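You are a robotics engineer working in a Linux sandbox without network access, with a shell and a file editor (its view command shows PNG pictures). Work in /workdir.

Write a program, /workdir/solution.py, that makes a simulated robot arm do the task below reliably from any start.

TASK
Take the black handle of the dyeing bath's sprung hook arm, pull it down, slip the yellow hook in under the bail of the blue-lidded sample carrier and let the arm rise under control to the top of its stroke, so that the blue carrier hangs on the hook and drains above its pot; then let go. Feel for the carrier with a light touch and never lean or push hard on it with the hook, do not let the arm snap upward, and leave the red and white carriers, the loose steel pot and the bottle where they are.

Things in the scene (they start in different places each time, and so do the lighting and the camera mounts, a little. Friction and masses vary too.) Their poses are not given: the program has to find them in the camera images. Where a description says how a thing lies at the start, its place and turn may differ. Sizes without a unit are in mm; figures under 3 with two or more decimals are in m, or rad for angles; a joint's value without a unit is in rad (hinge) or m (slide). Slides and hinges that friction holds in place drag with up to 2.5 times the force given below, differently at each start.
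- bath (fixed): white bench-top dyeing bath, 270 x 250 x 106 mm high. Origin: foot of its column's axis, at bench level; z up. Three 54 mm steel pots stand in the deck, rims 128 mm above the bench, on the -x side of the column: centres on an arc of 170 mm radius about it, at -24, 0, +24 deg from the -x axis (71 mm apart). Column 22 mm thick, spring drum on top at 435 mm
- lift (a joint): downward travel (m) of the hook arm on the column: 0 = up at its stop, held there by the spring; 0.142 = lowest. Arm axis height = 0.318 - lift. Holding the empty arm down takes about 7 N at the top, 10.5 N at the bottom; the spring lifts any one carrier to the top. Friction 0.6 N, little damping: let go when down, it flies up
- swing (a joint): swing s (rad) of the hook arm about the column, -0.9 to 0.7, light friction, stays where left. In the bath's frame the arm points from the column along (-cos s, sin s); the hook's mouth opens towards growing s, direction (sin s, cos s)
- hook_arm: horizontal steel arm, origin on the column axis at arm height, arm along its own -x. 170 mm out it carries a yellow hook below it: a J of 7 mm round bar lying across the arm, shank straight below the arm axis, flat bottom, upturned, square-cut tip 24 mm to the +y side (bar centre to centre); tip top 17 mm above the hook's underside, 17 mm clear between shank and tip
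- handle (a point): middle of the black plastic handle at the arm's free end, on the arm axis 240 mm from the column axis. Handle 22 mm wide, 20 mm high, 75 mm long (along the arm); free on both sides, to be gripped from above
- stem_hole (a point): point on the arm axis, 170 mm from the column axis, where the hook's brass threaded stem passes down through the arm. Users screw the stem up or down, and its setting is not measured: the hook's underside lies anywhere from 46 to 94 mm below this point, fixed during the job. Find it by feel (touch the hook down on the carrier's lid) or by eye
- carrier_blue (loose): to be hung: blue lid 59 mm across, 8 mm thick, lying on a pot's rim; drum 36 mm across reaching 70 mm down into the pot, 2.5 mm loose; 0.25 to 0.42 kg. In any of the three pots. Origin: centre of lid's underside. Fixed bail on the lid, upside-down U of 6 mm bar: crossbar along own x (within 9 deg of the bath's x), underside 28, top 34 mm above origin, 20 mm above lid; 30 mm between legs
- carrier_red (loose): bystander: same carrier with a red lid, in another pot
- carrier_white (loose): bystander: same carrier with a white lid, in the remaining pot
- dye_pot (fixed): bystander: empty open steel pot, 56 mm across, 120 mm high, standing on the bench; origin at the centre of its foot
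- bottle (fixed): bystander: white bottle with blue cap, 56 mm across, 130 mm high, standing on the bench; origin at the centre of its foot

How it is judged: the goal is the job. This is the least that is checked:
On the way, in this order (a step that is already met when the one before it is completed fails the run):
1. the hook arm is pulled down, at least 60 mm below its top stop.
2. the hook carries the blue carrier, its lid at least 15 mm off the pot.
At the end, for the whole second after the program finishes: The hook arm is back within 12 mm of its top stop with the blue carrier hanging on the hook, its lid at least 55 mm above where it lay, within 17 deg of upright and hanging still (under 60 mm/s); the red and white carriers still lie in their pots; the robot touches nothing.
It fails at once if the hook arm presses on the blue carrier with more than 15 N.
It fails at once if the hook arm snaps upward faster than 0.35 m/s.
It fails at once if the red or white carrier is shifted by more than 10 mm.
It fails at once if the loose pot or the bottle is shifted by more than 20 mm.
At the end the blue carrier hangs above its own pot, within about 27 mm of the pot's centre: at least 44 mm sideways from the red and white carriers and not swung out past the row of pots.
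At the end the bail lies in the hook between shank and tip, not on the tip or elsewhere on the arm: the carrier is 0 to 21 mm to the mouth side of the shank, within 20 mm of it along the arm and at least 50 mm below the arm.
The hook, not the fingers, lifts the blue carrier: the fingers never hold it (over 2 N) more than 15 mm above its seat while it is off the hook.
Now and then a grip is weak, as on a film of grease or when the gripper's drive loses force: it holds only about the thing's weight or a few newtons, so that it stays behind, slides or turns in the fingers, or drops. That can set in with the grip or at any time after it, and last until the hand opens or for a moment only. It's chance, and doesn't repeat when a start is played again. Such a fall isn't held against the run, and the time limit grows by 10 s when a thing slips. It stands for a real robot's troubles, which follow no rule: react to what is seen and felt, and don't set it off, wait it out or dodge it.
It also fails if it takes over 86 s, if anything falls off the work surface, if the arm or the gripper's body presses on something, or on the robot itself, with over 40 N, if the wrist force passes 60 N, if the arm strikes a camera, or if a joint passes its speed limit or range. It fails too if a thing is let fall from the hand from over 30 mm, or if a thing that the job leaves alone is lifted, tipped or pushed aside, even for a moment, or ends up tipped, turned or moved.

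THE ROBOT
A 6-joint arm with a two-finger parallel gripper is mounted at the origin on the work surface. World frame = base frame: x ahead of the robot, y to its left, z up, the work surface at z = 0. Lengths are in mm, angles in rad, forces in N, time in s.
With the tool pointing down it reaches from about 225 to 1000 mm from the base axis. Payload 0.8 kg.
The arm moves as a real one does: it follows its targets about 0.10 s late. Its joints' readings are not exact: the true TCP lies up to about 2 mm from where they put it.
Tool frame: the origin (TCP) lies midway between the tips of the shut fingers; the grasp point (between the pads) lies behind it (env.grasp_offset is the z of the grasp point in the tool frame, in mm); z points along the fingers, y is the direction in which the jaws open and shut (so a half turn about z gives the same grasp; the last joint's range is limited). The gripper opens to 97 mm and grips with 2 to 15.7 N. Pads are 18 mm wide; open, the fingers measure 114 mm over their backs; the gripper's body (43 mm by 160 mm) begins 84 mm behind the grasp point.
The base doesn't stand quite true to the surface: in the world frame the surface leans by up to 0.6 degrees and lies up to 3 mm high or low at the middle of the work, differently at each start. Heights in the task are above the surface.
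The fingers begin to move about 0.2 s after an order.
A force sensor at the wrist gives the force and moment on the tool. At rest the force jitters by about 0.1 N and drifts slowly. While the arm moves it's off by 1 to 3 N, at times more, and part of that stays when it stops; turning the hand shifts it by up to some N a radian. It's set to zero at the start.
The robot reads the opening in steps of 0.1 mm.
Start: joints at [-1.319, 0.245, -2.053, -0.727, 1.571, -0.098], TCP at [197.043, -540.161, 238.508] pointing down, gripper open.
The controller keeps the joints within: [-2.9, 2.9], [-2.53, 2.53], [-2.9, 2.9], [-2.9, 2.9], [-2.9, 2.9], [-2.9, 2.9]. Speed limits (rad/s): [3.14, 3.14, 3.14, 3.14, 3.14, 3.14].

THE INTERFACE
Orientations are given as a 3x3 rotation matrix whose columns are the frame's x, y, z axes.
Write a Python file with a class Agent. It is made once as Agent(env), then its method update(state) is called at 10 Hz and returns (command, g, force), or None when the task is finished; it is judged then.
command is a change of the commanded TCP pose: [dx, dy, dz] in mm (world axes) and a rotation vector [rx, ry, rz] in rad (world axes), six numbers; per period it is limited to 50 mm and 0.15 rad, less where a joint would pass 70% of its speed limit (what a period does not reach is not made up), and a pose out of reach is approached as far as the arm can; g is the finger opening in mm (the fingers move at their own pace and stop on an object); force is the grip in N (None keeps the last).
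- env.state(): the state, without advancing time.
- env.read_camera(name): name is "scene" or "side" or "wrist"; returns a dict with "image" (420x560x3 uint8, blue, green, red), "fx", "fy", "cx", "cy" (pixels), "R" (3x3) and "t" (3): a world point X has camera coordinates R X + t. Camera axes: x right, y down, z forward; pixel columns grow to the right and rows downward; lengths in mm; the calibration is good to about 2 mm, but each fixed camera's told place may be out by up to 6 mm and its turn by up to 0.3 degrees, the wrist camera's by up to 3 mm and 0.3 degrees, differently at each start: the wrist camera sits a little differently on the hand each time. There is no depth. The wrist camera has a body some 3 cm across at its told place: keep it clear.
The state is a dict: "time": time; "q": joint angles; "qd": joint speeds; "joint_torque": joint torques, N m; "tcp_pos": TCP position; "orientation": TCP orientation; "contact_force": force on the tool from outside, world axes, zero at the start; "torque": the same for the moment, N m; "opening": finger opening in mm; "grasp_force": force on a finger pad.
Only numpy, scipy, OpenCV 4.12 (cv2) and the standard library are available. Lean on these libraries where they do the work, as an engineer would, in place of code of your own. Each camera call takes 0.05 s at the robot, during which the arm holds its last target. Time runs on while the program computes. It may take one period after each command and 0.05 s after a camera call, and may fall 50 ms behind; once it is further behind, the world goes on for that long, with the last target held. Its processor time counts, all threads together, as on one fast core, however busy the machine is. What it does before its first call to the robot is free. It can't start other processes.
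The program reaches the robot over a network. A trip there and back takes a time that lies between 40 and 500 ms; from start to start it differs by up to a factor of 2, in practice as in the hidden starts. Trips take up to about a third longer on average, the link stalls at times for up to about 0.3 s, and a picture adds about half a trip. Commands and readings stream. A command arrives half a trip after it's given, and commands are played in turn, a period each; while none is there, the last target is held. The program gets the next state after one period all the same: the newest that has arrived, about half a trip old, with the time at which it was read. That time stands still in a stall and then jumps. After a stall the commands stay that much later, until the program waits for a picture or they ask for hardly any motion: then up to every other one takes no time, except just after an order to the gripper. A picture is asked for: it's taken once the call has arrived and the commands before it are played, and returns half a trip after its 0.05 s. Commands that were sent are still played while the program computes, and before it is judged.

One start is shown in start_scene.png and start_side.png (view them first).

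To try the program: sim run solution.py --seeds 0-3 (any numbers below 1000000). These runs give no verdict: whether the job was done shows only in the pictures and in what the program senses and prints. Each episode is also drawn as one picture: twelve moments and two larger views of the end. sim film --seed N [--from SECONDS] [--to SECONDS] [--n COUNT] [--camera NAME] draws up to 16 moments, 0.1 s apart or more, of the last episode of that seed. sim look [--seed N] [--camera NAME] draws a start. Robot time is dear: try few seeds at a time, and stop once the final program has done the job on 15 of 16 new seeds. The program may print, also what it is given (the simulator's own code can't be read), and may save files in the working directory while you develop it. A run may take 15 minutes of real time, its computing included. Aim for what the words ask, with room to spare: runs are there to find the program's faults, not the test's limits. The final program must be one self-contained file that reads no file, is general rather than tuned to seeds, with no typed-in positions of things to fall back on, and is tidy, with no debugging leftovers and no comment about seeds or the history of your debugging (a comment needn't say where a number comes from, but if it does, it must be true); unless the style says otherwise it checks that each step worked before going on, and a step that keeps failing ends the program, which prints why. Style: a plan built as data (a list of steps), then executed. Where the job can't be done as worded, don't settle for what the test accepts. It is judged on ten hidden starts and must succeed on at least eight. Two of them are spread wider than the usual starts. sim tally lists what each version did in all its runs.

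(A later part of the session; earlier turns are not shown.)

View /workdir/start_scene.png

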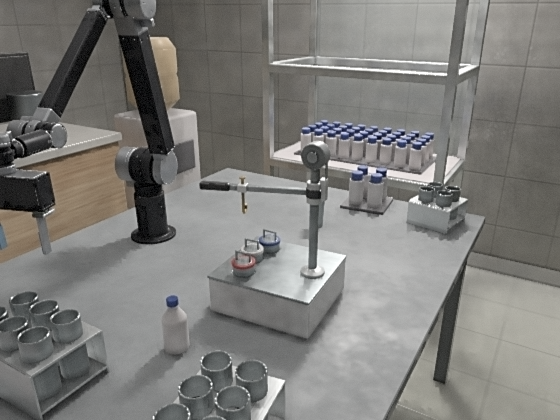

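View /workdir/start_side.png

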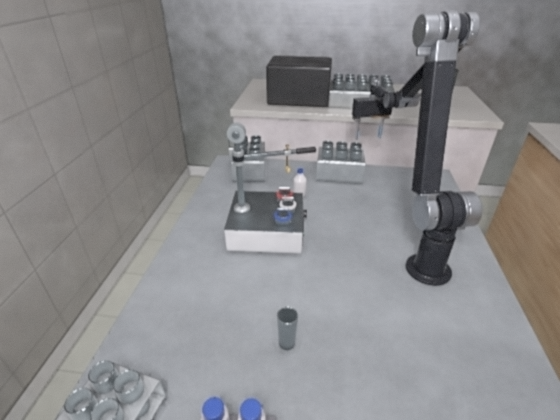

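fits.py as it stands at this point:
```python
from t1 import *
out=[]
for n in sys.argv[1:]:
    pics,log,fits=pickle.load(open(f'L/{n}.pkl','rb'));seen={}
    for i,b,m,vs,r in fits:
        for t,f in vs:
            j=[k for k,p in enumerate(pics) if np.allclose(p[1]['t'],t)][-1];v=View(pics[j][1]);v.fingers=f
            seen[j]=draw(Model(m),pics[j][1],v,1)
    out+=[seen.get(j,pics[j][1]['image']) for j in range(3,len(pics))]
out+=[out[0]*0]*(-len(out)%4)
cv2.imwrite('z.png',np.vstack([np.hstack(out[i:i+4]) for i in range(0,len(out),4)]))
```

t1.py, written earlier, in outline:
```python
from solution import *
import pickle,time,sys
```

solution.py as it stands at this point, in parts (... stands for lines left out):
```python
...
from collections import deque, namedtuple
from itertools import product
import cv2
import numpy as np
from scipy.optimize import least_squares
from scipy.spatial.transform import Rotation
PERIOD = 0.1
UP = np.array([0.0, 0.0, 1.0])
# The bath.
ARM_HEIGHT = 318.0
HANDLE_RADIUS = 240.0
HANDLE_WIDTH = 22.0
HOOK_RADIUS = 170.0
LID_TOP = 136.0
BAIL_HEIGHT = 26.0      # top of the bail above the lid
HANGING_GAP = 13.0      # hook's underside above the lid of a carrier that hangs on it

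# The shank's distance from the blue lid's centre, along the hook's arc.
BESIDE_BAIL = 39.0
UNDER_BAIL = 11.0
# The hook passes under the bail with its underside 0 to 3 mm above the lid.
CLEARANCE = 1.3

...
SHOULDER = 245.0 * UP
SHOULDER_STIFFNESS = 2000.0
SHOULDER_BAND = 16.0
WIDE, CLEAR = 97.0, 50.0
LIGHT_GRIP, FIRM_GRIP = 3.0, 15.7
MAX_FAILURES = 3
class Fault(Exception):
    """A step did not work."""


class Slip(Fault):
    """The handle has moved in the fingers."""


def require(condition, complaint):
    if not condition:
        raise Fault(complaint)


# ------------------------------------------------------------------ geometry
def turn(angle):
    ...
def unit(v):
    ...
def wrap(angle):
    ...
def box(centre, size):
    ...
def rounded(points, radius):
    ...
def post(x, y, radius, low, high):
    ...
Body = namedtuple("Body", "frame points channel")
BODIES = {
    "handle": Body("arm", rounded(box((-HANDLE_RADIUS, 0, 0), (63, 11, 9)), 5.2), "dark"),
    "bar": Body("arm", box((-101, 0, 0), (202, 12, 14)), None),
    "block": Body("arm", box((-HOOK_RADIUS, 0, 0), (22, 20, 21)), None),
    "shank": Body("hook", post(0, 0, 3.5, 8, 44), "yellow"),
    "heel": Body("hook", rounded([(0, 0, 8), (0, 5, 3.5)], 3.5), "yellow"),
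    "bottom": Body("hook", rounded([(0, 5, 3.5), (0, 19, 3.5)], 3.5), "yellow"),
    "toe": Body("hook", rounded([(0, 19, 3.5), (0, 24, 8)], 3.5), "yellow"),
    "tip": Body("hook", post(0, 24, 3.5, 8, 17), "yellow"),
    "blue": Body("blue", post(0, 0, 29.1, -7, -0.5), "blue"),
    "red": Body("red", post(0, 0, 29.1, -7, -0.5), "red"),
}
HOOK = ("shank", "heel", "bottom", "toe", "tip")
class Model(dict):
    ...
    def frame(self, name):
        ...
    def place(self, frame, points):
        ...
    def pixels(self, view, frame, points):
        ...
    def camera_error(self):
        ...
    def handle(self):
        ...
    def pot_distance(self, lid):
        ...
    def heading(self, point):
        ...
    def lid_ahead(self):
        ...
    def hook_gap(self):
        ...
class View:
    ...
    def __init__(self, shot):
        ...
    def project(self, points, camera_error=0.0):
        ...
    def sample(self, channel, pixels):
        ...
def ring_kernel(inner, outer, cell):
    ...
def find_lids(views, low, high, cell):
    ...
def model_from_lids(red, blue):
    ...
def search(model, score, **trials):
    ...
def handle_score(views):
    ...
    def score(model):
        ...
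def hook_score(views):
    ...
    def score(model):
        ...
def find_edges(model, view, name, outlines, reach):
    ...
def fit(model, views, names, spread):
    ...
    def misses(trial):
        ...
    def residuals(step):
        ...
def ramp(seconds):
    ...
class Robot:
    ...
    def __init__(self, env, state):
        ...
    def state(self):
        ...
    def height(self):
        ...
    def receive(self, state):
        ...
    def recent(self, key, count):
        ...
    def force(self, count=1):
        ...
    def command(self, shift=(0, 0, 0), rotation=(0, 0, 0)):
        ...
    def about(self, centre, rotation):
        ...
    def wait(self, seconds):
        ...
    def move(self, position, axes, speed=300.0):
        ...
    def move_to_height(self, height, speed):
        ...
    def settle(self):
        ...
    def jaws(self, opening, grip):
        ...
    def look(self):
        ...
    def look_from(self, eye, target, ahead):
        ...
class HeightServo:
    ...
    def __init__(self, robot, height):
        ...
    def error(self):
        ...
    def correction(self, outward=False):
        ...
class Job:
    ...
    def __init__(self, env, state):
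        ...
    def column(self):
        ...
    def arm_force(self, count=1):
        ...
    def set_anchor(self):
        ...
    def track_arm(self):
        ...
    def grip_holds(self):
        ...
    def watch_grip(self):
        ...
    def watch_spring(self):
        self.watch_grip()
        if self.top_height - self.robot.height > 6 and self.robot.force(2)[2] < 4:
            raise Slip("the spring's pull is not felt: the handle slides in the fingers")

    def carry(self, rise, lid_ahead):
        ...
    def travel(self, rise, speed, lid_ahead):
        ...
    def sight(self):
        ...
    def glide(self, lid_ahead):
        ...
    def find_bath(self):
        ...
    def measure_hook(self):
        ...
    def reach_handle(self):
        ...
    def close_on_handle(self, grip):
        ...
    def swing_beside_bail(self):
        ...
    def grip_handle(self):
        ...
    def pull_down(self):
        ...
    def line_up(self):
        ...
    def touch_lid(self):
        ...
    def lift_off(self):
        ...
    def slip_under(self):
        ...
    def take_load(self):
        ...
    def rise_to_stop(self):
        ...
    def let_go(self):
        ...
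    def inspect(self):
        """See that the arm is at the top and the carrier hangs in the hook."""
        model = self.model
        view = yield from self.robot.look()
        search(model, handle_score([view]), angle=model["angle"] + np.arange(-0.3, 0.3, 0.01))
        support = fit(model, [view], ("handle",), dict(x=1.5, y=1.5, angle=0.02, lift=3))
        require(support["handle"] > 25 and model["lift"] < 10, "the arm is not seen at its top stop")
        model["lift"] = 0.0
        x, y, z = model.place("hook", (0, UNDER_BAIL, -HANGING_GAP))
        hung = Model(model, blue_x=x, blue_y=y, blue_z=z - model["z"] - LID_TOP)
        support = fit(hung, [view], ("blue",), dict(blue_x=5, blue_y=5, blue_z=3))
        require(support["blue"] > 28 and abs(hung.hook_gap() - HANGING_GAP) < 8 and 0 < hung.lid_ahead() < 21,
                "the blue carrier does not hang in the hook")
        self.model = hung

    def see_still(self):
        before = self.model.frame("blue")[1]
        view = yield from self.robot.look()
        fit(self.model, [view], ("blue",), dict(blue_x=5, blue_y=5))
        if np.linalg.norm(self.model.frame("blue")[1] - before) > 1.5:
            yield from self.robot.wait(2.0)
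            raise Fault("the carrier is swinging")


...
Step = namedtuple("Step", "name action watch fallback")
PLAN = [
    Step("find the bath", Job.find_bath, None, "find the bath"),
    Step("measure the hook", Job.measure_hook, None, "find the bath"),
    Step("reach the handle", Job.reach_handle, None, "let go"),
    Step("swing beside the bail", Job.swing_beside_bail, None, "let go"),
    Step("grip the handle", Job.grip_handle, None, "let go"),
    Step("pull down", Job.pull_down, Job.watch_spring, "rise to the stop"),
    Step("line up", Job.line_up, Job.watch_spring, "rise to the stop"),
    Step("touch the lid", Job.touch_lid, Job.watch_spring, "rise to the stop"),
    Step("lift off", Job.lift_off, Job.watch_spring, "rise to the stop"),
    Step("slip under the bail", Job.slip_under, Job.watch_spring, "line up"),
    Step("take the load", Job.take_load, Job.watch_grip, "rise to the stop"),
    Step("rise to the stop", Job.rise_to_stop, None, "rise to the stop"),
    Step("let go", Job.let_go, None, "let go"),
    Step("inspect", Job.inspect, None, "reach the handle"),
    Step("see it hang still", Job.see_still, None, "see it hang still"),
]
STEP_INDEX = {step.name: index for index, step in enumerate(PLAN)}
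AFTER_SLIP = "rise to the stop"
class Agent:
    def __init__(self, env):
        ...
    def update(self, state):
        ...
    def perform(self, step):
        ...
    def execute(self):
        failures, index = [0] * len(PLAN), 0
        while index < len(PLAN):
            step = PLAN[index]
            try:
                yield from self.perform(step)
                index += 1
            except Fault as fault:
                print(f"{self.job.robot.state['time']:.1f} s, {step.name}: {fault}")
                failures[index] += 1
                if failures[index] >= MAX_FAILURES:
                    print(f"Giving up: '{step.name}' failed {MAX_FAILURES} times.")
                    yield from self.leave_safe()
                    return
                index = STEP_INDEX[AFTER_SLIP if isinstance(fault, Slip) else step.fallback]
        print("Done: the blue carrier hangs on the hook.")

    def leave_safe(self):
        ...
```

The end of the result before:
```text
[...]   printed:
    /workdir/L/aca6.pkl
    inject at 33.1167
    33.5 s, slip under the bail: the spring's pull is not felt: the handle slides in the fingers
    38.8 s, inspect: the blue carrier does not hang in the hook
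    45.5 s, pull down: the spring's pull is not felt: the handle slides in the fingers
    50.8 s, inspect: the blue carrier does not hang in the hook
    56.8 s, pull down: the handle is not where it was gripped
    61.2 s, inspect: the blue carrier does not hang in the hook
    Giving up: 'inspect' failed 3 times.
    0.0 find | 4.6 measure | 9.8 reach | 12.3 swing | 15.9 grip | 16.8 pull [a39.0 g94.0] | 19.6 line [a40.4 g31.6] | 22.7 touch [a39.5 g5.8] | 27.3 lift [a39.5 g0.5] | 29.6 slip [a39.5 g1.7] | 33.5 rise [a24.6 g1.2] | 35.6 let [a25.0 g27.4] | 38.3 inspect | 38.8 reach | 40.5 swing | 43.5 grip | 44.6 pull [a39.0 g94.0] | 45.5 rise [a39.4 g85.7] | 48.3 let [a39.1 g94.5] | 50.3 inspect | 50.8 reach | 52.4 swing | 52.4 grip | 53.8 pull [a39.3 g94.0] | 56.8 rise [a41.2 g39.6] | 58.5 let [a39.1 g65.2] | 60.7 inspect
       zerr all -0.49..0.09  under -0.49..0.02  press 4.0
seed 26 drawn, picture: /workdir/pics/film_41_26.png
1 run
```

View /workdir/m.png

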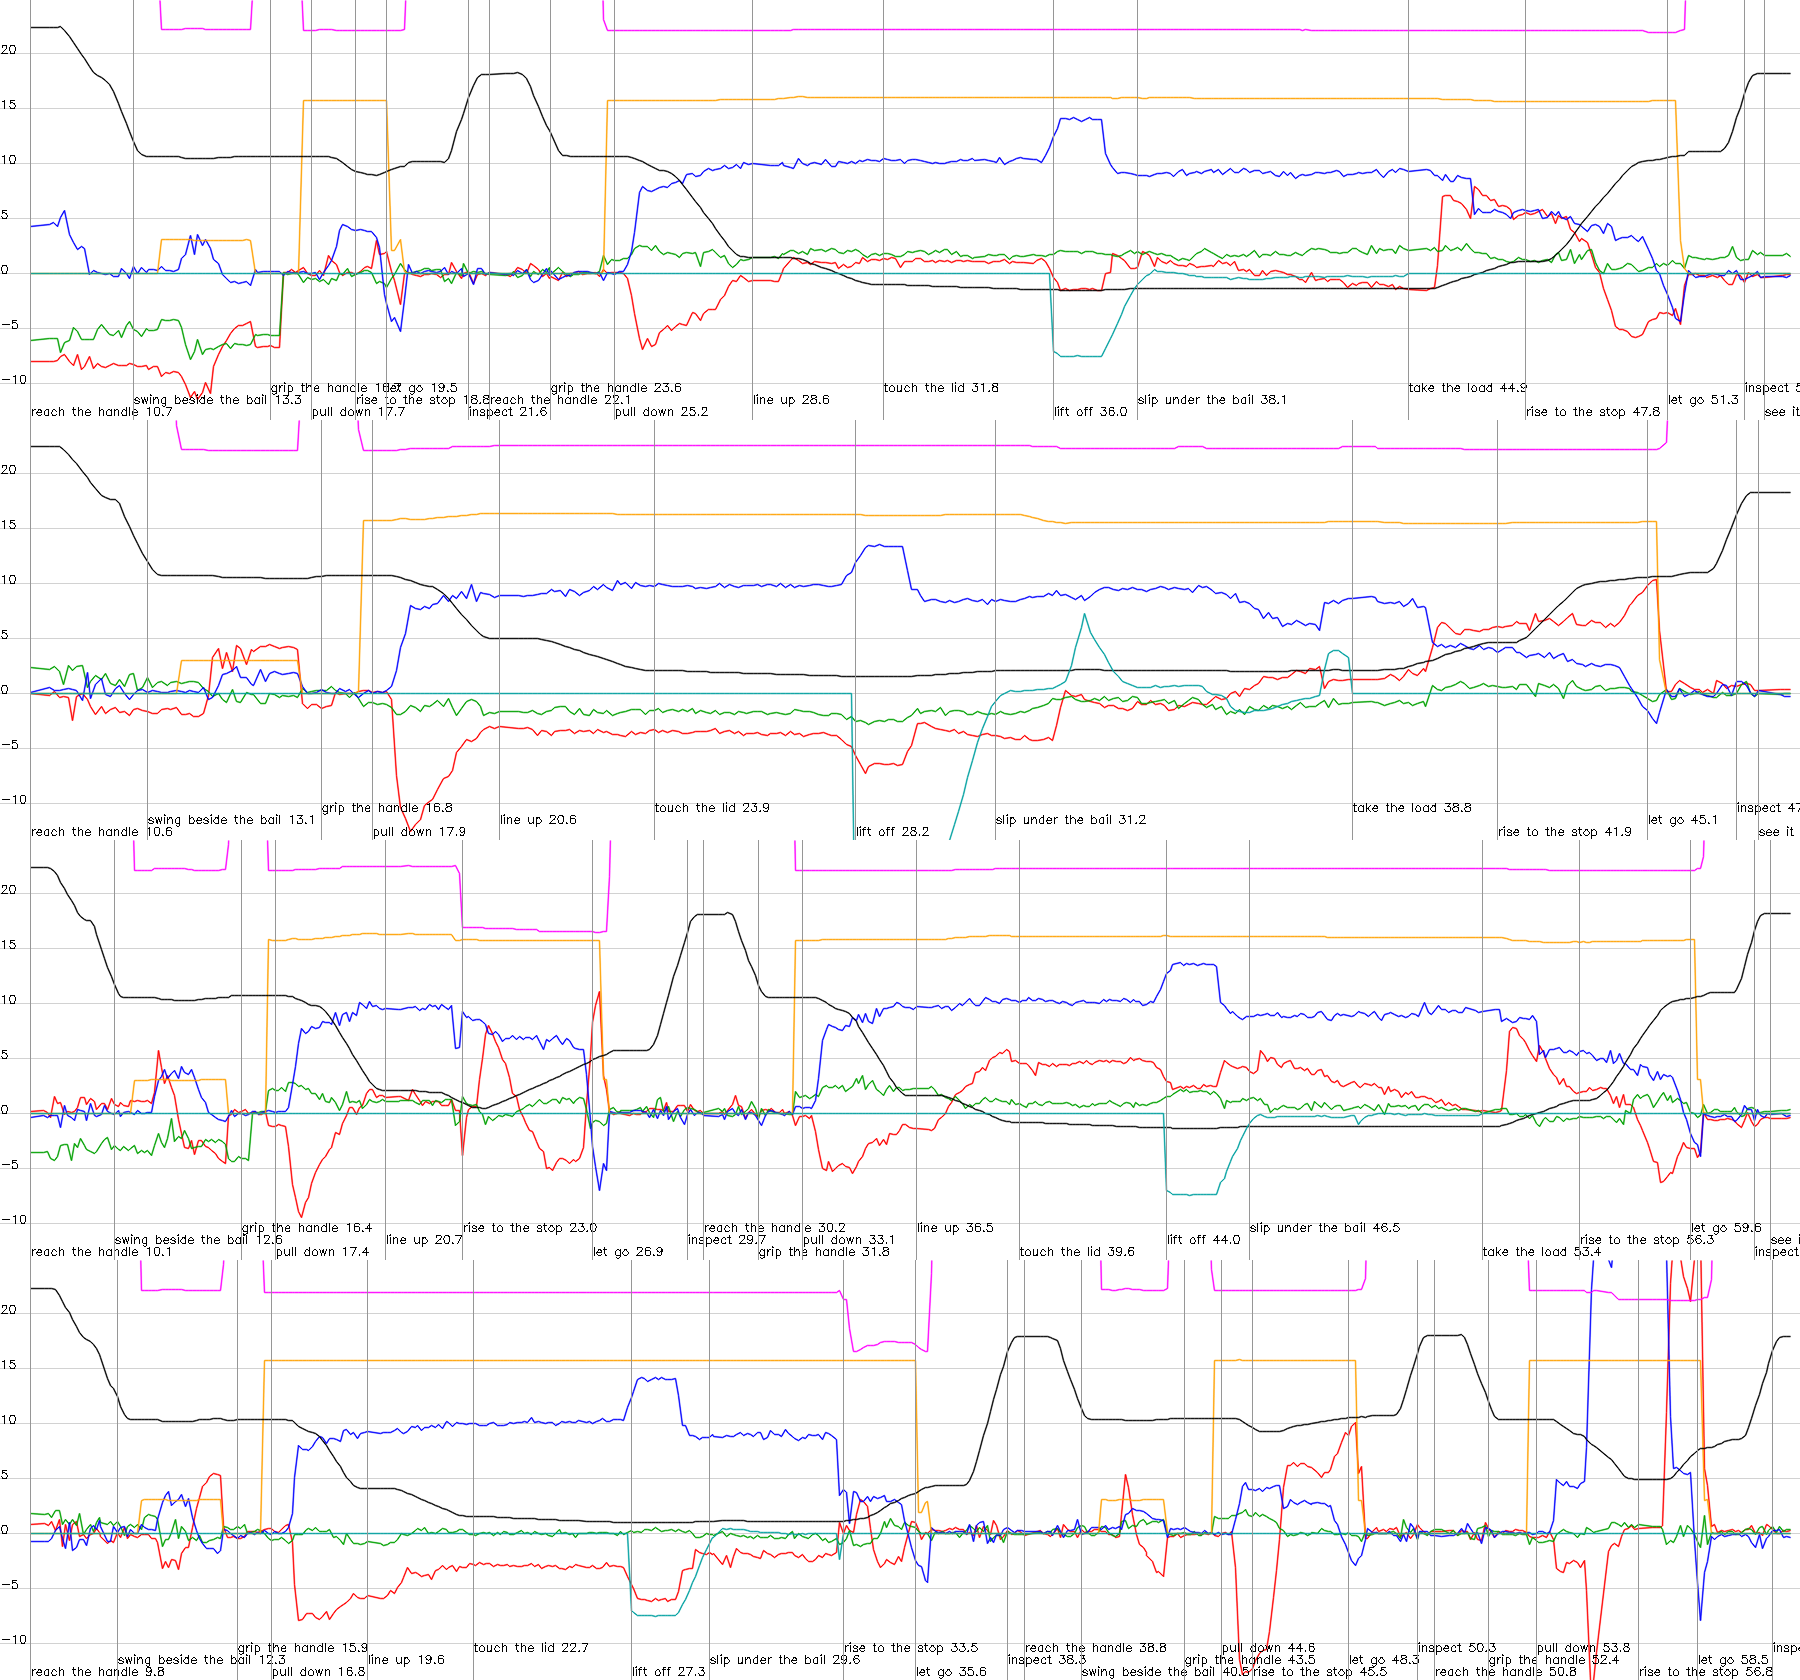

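```bash
cd /workdir; python3 fits.py aca6 071e; grep -A14 'seed 2[01]: ran' out.txt | grep '^       \['
```

View /workdir/z.png

```text
       [36, 42, 42, 33, 23] dlift 0.0 ahead 81.8->81.8 gap 121.9 pot 170.6 drop 60.1 [ 1.5 -1.2 -0.8] -2.6 dblue 0.0
       [81] dlift 1.9 ahead 39.9->39.5 gap 120.0 pot 170.4 drop 60.1 [ 1.5 -1.2 -0.8] -2.6 dblue 0.0
       [11] dlift 0.0 ahead 10.9->13.9 gap 13.0 pot 169.6 drop 60.1 [ 1.5 -1.2 -0.8] -2.6 dblue 4.5
       [27, 51, 30] dlift -3.6 ahead 40.1->42.0 gap 34.2 pot 169.9 drop 60.1 [ 1.9  0.2 -0.8] -2.6 dblue 0.3
       [26, 56, 41] dlift -3.1 ahead 10.3->10.0 gap 5.3 pot 169.6 drop 60.1 [ 3.3  0.7 -0.8] -2.6 dblue 1.4
       [59, 41, 41, 39, 50] dlift 0.0 ahead 120.5->120.5 gap 91.0 pot 169.7 drop 91.0 [-0.7 -0.2  0.1] -2.6 dblue 0.0
       [22, 40, 90] dlift -2.1 ahead 37.5->38.5 gap 36.3 pot 169.2 drop 91.0 [0.3 0.4 0.1] -2.6 dblue 0.4
       [28, 40, 90] dlift -2.0 ahead 11.3->13.3 gap 7.3 pot 169.3 drop 91.0 [0.4 0.6 0.1] -2.6 dblue 1.3
       [81] dlift 4.9 ahead 13.9->12.7 gap 86.2 pot 170.4 drop 91.0 [0.4 0.6 0.1] -2.6 dblue 0.0
       [65] dlift 0.0 ahead 8.9->10.8 gap 14.4 pot 170.8 drop 91.0 [0.4 0.6 0.1] -2.6 dblue 2.8
       [64] dlift 0.0 ahead 10.8->10.8 gap 14.4 pot 170.8 drop 91.0 [0.4 0.6 0.1] -2.6 dblue 0.0
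```

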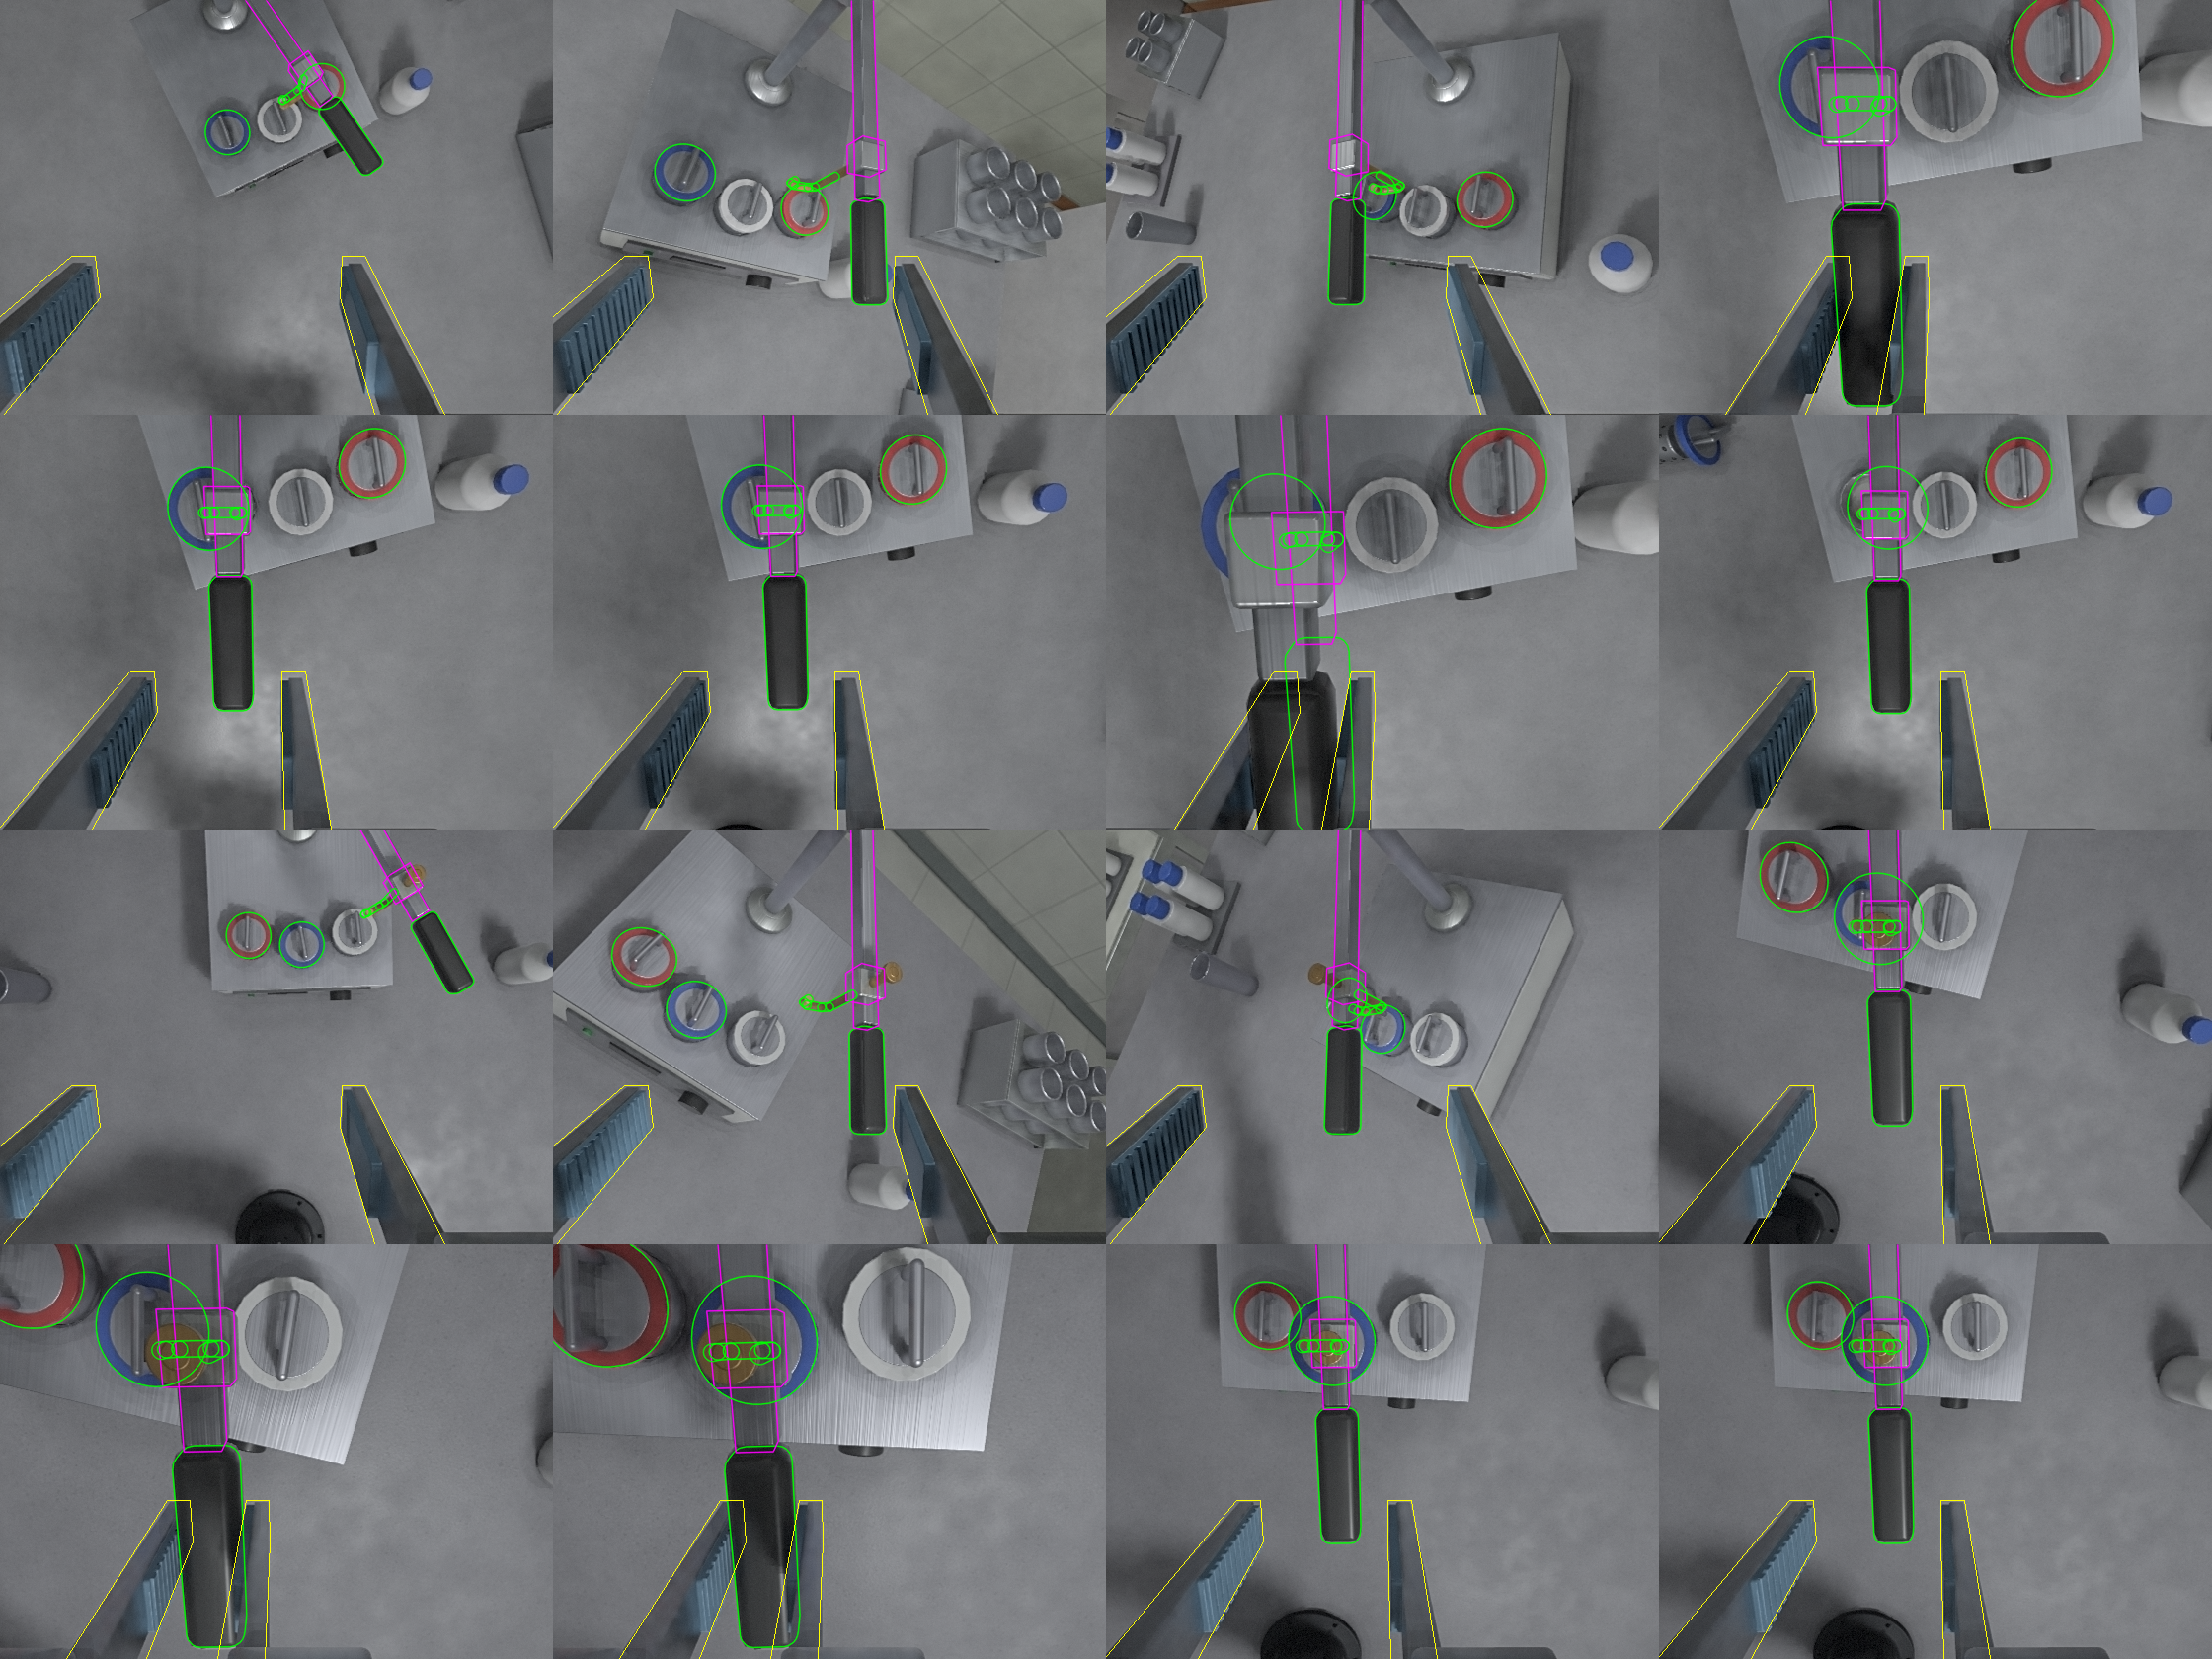

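```bash
cd /workdir; python3 - <<'E'
s=open('part1.py').read()
s=s.replace('''def require(''','''class Stop(Fault):
    """Trying again would do harm."""


def require(''')
s=s.replace('''HANGING_GAP = 13.0      # hook's underside above the lid of a carrier that hangs on it
''','''# Where a carrier's lid is in the hook's frame, with its bail in the hook and on the hook's tip.
IN_HOOK = (0.0, 12.0, -13.0)
ON_TIP = (0.0, 24.0, -3.0)
''')
s+='''
def locate_carrier(model, view):
    """Where the blue carrier is ("seated", "hanging", "perched" or "lost"), and the model that shows it."""
    options = [Model(model)]
    for point in (IN_HOOK, ON_TIP):
        x, y, z = model.place("hook", point)
        options.append(Model(model, blue_x=x, blue_y=y, blue_z=z - model["z"] - LID_TOP))
    spreads = [dict(blue_x=1.5, blue_y=1.5)] + 2 * [dict(blue_x=5, blue_y=5, blue_z=3)]
    support = [fit(option, [view], ("blue",), spread)["blue"] for option, spread in zip(options, spreads)]
    best = options[int(np.argmax(support))]
    if max(support) < 15:
        return "lost", model
    if best is options[0]:
        return "seated", best
    in_hook = 2 < best.lid_ahead() < 19 and abs(best.hook_gap() + IN_HOOK[2]) < 9
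    return "hanging" if in_hook else "perched", best

'''
open('part1.py','w').write(s)
s=open('part2.py').read()
def rep(a,b,new):
    global s
    i=s.index(a);j=s.index(b,i);s=s[:i]+new+s[j:]
rep('        x, y, z = model.place("hook", (0, UNDER','    def see_still','''        place, self.model = locate_carrier(model, view)
        require(place != "seated", "the blue carrier still lies in its pot")
        if place != "hanging":
            raise Stop(f"the blue carrier is {place}: neither in the hook nor in its pot")

''')
s=s.replace('''                if failures[index] >= MAX_FAILURES:
                    print(f"Giving up: '{step.name}' failed {MAX_FAILURES} times.")
''','''                if isinstance(fault, Stop) or failures[index] >= MAX_FAILURES:
                    print(f"Giving up at '{step.name}' after {failures[index]} failure(s): {fault}.")
''')
s=s.replace('''        require(support["handle"] > 25 and model["lift"] < 10, "the arm is not seen at its top stop")
        model["lift"] = 0.0
''','''        require(support["handle"] > 25 and model["lift"] < 12, "the arm is not seen at its top stop")
        model["lift"] = 0.0
''')
s=s.replace('''            raise Slip("the spring's pull is not felt: the handle slides in the fingers")
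''','''            raise Slip("the spring's pull is not felt: the handle slides in the fingers")
        require(self.robot.force(2)[2] < 19, "the hook presses on something")
''')
open('part2.py','w').write(s)
E
cat part1.py part2.py > solution.py; cat > lc.py <<'E'
from t1 import *
import solution as S,glob
f0=S.fit;sup=[]
def f(*a): r=f0(*a);sup.append(r['blue']);return r
S.fit=f
for n in sorted(glob.glob('L/????.pkl')):
    pics,log,fits=pickle.load(open(n,'rb'))
    for i,b,m,vs,r in fits:
        if list(r)==['handle']:
            v=View(pics[i][1]);v.fingers=vs[0][1];sup.clear();m=Model({'hook_x':0,'hook_y':0,**m},lift=0)
            p,h=locate_carrier(m,v);print(n,p,sup,'%.1f %.1f'%(h.lid_ahead(),h.hook_gap()),r)
E
python3 lc.py
cat > ov.py <<'E'
from t1 import *
import glob
for n in sorted(glob.glob('L/????.pkl')):
    pics,log,fits=pickle.load(open(n,'rb'));b=Model({'hook_x':0,'hook_y':0,**fits[0][1]});e=fits[1][2];v=View(pics[3][1]);sc=handle_score([v])
    A=np.arange(-1.4,1.4,.015);s=np.array([sc(Model(b,angle=b['angle']+a)) for a in A])
    print(n,'%.2f 2nd %.2f'%(s[abs(A)<.02].max(),s[abs(A)>.1].max()),fits[0][4],fits[1][4],'col err %.1f'%np.hypot(b['x']-e['x'],b['y']-e['y']),'x %.0f y %.0f'%(e['x'],e['y']))
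E
python3 ov.py
```

```text
L/071e.pkl seated [43, 12, 10] 39.9 121.9 {'handle': 81}
L/071e.pkl hanging [26, 66, 1] 9.8 16.6 {'handle': 81}
L/2c41.pkl hanging [26, 62, 39] 10.6 12.2 {'handle': 80}
L/373e.pkl seated [36, 14, 13] 36.7 92.6 {'handle': 81}
L/373e.pkl hanging [25, 64, 0] 9.8 15.6 {'handle': 82}
L/37c9.pkl hanging [26, 65, 58] 10.8 14.5 {'handle': 81}
L/37e3.pkl hanging [23, 65, 1] 9.7 17.0 {'handle': 82}
L/3e9f.pkl hanging [22, 65, 1] 10.9 13.9 {'handle': 82}
L/40d1.pkl hanging [28, 63, 0] 9.5 15.0 {'handle': 82}
L/44f6.pkl hanging [11, 44, 1] 7.2 15.2 {'handle': 81}
L/46eb.pkl seated [37, 11, 0] 37.9 120.3 {'handle': 78}
L/46eb.pkl hanging [19, 67, 0] 8.9 18.5 {'handle': 82}
L/5443.pkl hanging [27, 65, 59] 10.9 14.9 {'handle': 81}
L/5c1e.pkl hanging [22, 68, 0] 10.3 13.4 {'handle': 81}
L/73df.pkl hanging [25, 62, 42] 10.5 11.3 {'handle': 82}
L/9496.pkl hanging [24, 67, 0] 8.8 16.3 {'handle': 82}
L/a095.pkl hanging [11, 66, 1] 11.1 13.9 {'handle': 82}
L/a4f7.pkl hanging [22, 67, 0] 9.6 17.5 {'handle': 82}
L/aca6.pkl perched [0, 48, 46] 25.2 10.3 {'handle': 81}
L/aca6.pkl perched [15, 47, 46] 25.3 10.2 {'handle': 82}
L/aca6.pkl lost [0, 0, 0] 38.9 94.0 {'handle': 81}
L/b549.pkl hanging [20, 68, 1] 9.2 13.0 {'handle': 82}
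L/b8c9.pkl hanging [24, 66, 0] 10.7 15.9 {'handle': 82}
L/c948.pkl hanging [24, 68, 1] 10.2 15.2 {'handle': 82}
L/df68.pkl seated [40, 13, 0] 34.8 117.4 {'handle': 81}
L/df68.pkl seated [42, 14, 0] 36.6 117.4 {'handle': 80}
L/eba9.pkl hanging [20, 68, 1] 8.4 11.3 {'handle': 81}
L/f5ea.pkl hanging [23, 68, 0] 9.0 17.9 {'handle': 82}
L/071e.pkl 0.56 2nd 0.16 {'handle': 80, 'blue': 89, 'red': 81} {'handle': 227, 'blue': 232, 'red': 177} col err 1.6 x 631 y -32
L/2c41.pkl 0.31 2nd 0.02 {'handle': 34, 'blue': 89, 'red': 90} {'handle': 145, 'blue': 235, 'red': 181} col err 3.2 x 700 y 35
L/373e.pkl 0.24 2nd 0.16 {'handle': 67, 'blue': 67, 'red': 53} {'handle': 187, 'blue': 229, 'red': 210} col err 5.7 x 704 y -151
L/37c9.pkl 0.34 2nd 0.16 {'handle': 64, 'blue': 90, 'red': 88} {'handle': 204, 'blue': 192, 'red': 256} col err 4.6 x 677 y 82
L/37e3.pkl 0.56 2nd 0.16 {'handle': 80, 'blue': 89, 'red': 81} {'handle': 227, 'blue': 232, 'red': 177} col err 1.6 x 631 y -32
L/3e9f.pkl 0.54 2nd 0.08 {'handle': 82, 'blue': 43, 'red': 75} {'handle': 181, 'blue': 217, 'red': 246} col err 3.5 x 668 y 88
L/40d1.pkl 0.24 2nd 0.16 {'handle': 67, 'blue': 67, 'red': 53} {'handle': 187, 'blue': 229, 'red': 210} col err 5.7 x 704 y -151
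L/44f6.pkl 0.35 2nd 0.23 {'handle': 68, 'blue': 82, 'red': 47} {'handle': 218, 'blue': 244, 'red': 225} col err 5.6 x 650 y -86
L/46eb.pkl 0.48 2nd 0.15 {'handle': 82, 'blue': 65, 'red': 49} {'handle': 226, 'blue': 237, 'red': 189} col err 3.2 x 680 y 38
L/5443.pkl 0.34 2nd 0.16 {'handle': 64, 'blue': 90, 'red': 88} {'handle': 204, 'blue': 192, 'red': 256} col err 4.6 x 677 y 82
L/5c1e.pkl 0.38 2nd 0.15 {'handle': 76, 'blue': 47, 'red': 90} {'handle': 211, 'blue': 215, 'red': 209} col err 2.6 x 659 y 28
L/73df.pkl 0.53 2nd 0.04 {'handle': 81, 'blue': 83, 'red': 90} {'handle': 194, 'blue': 240, 'red': 186} col err 5.1 x 700 y 36
L/9496.pkl 0.44 2nd 0.18 {'handle': 81, 'blue': 41, 'red': 90} {'handle': 215, 'blue': 216, 'red': 200} col err 2.2 x 726 y -75
L/a095.pkl 0.51 2nd 0.17 {'handle': 74, 'blue': 52, 'red': 90} {'handle': 203, 'blue': 214, 'red': 187} col err 2.4 x 653 y -101
L/a4f7.pkl 0.56 2nd 0.16 {'handle': 80, 'blue': 89, 'red': 81} {'handle': 227, 'blue': 232, 'red': 177} col err 1.6 x 631 y -32
L/aca6.pkl 0.52 2nd 0.12 {'handle': 81, 'blue': 90, 'red': 43} {'handle': 212, 'blue': 205, 'red': 198} col err 4.5 x 705 y -154
L/b549.pkl 0.39 2nd 0.11 {'handle': 64, 'blue': 90, 'red': 90} {'handle': 187, 'blue': 195, 'red': 267} col err 3.8 x 641 y 3
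L/b8c9.pkl 0.52 2nd 0.12 {'handle': 81, 'blue': 90, 'red': 43} {'handle': 212, 'blue': 205, 'red': 198} col err 4.5 x 705 y -154
L/c948.pkl 0.35 2nd 0.23 {'handle': 68, 'blue': 82, 'red': 47} {'handle': 218, 'blue': 244, 'red': 225} col err 5.6 x 650 y -86
L/df68.pkl 0.47 2nd 0.06 {'handle': 81, 'blue': 90, 'red': 86} {'handle': 217, 'blue': 200, 'red': 263} col err 3.9 x 725 y -18
L/eba9.pkl 0.37 2nd 0.10 {'handle': 81, 'blue': 90, 'red': 86} {'handle': 192, 'blue': 203, 'red': 255} col err 5.3 x 725 y -17
L/f5ea.pkl 0.48 2nd 0.15 {'handle': 82, 'blue': 65, 'red': 49} {'handle': 226, 'blue': 237, 'red': 189} col err 3.2 x 680 y 38
```

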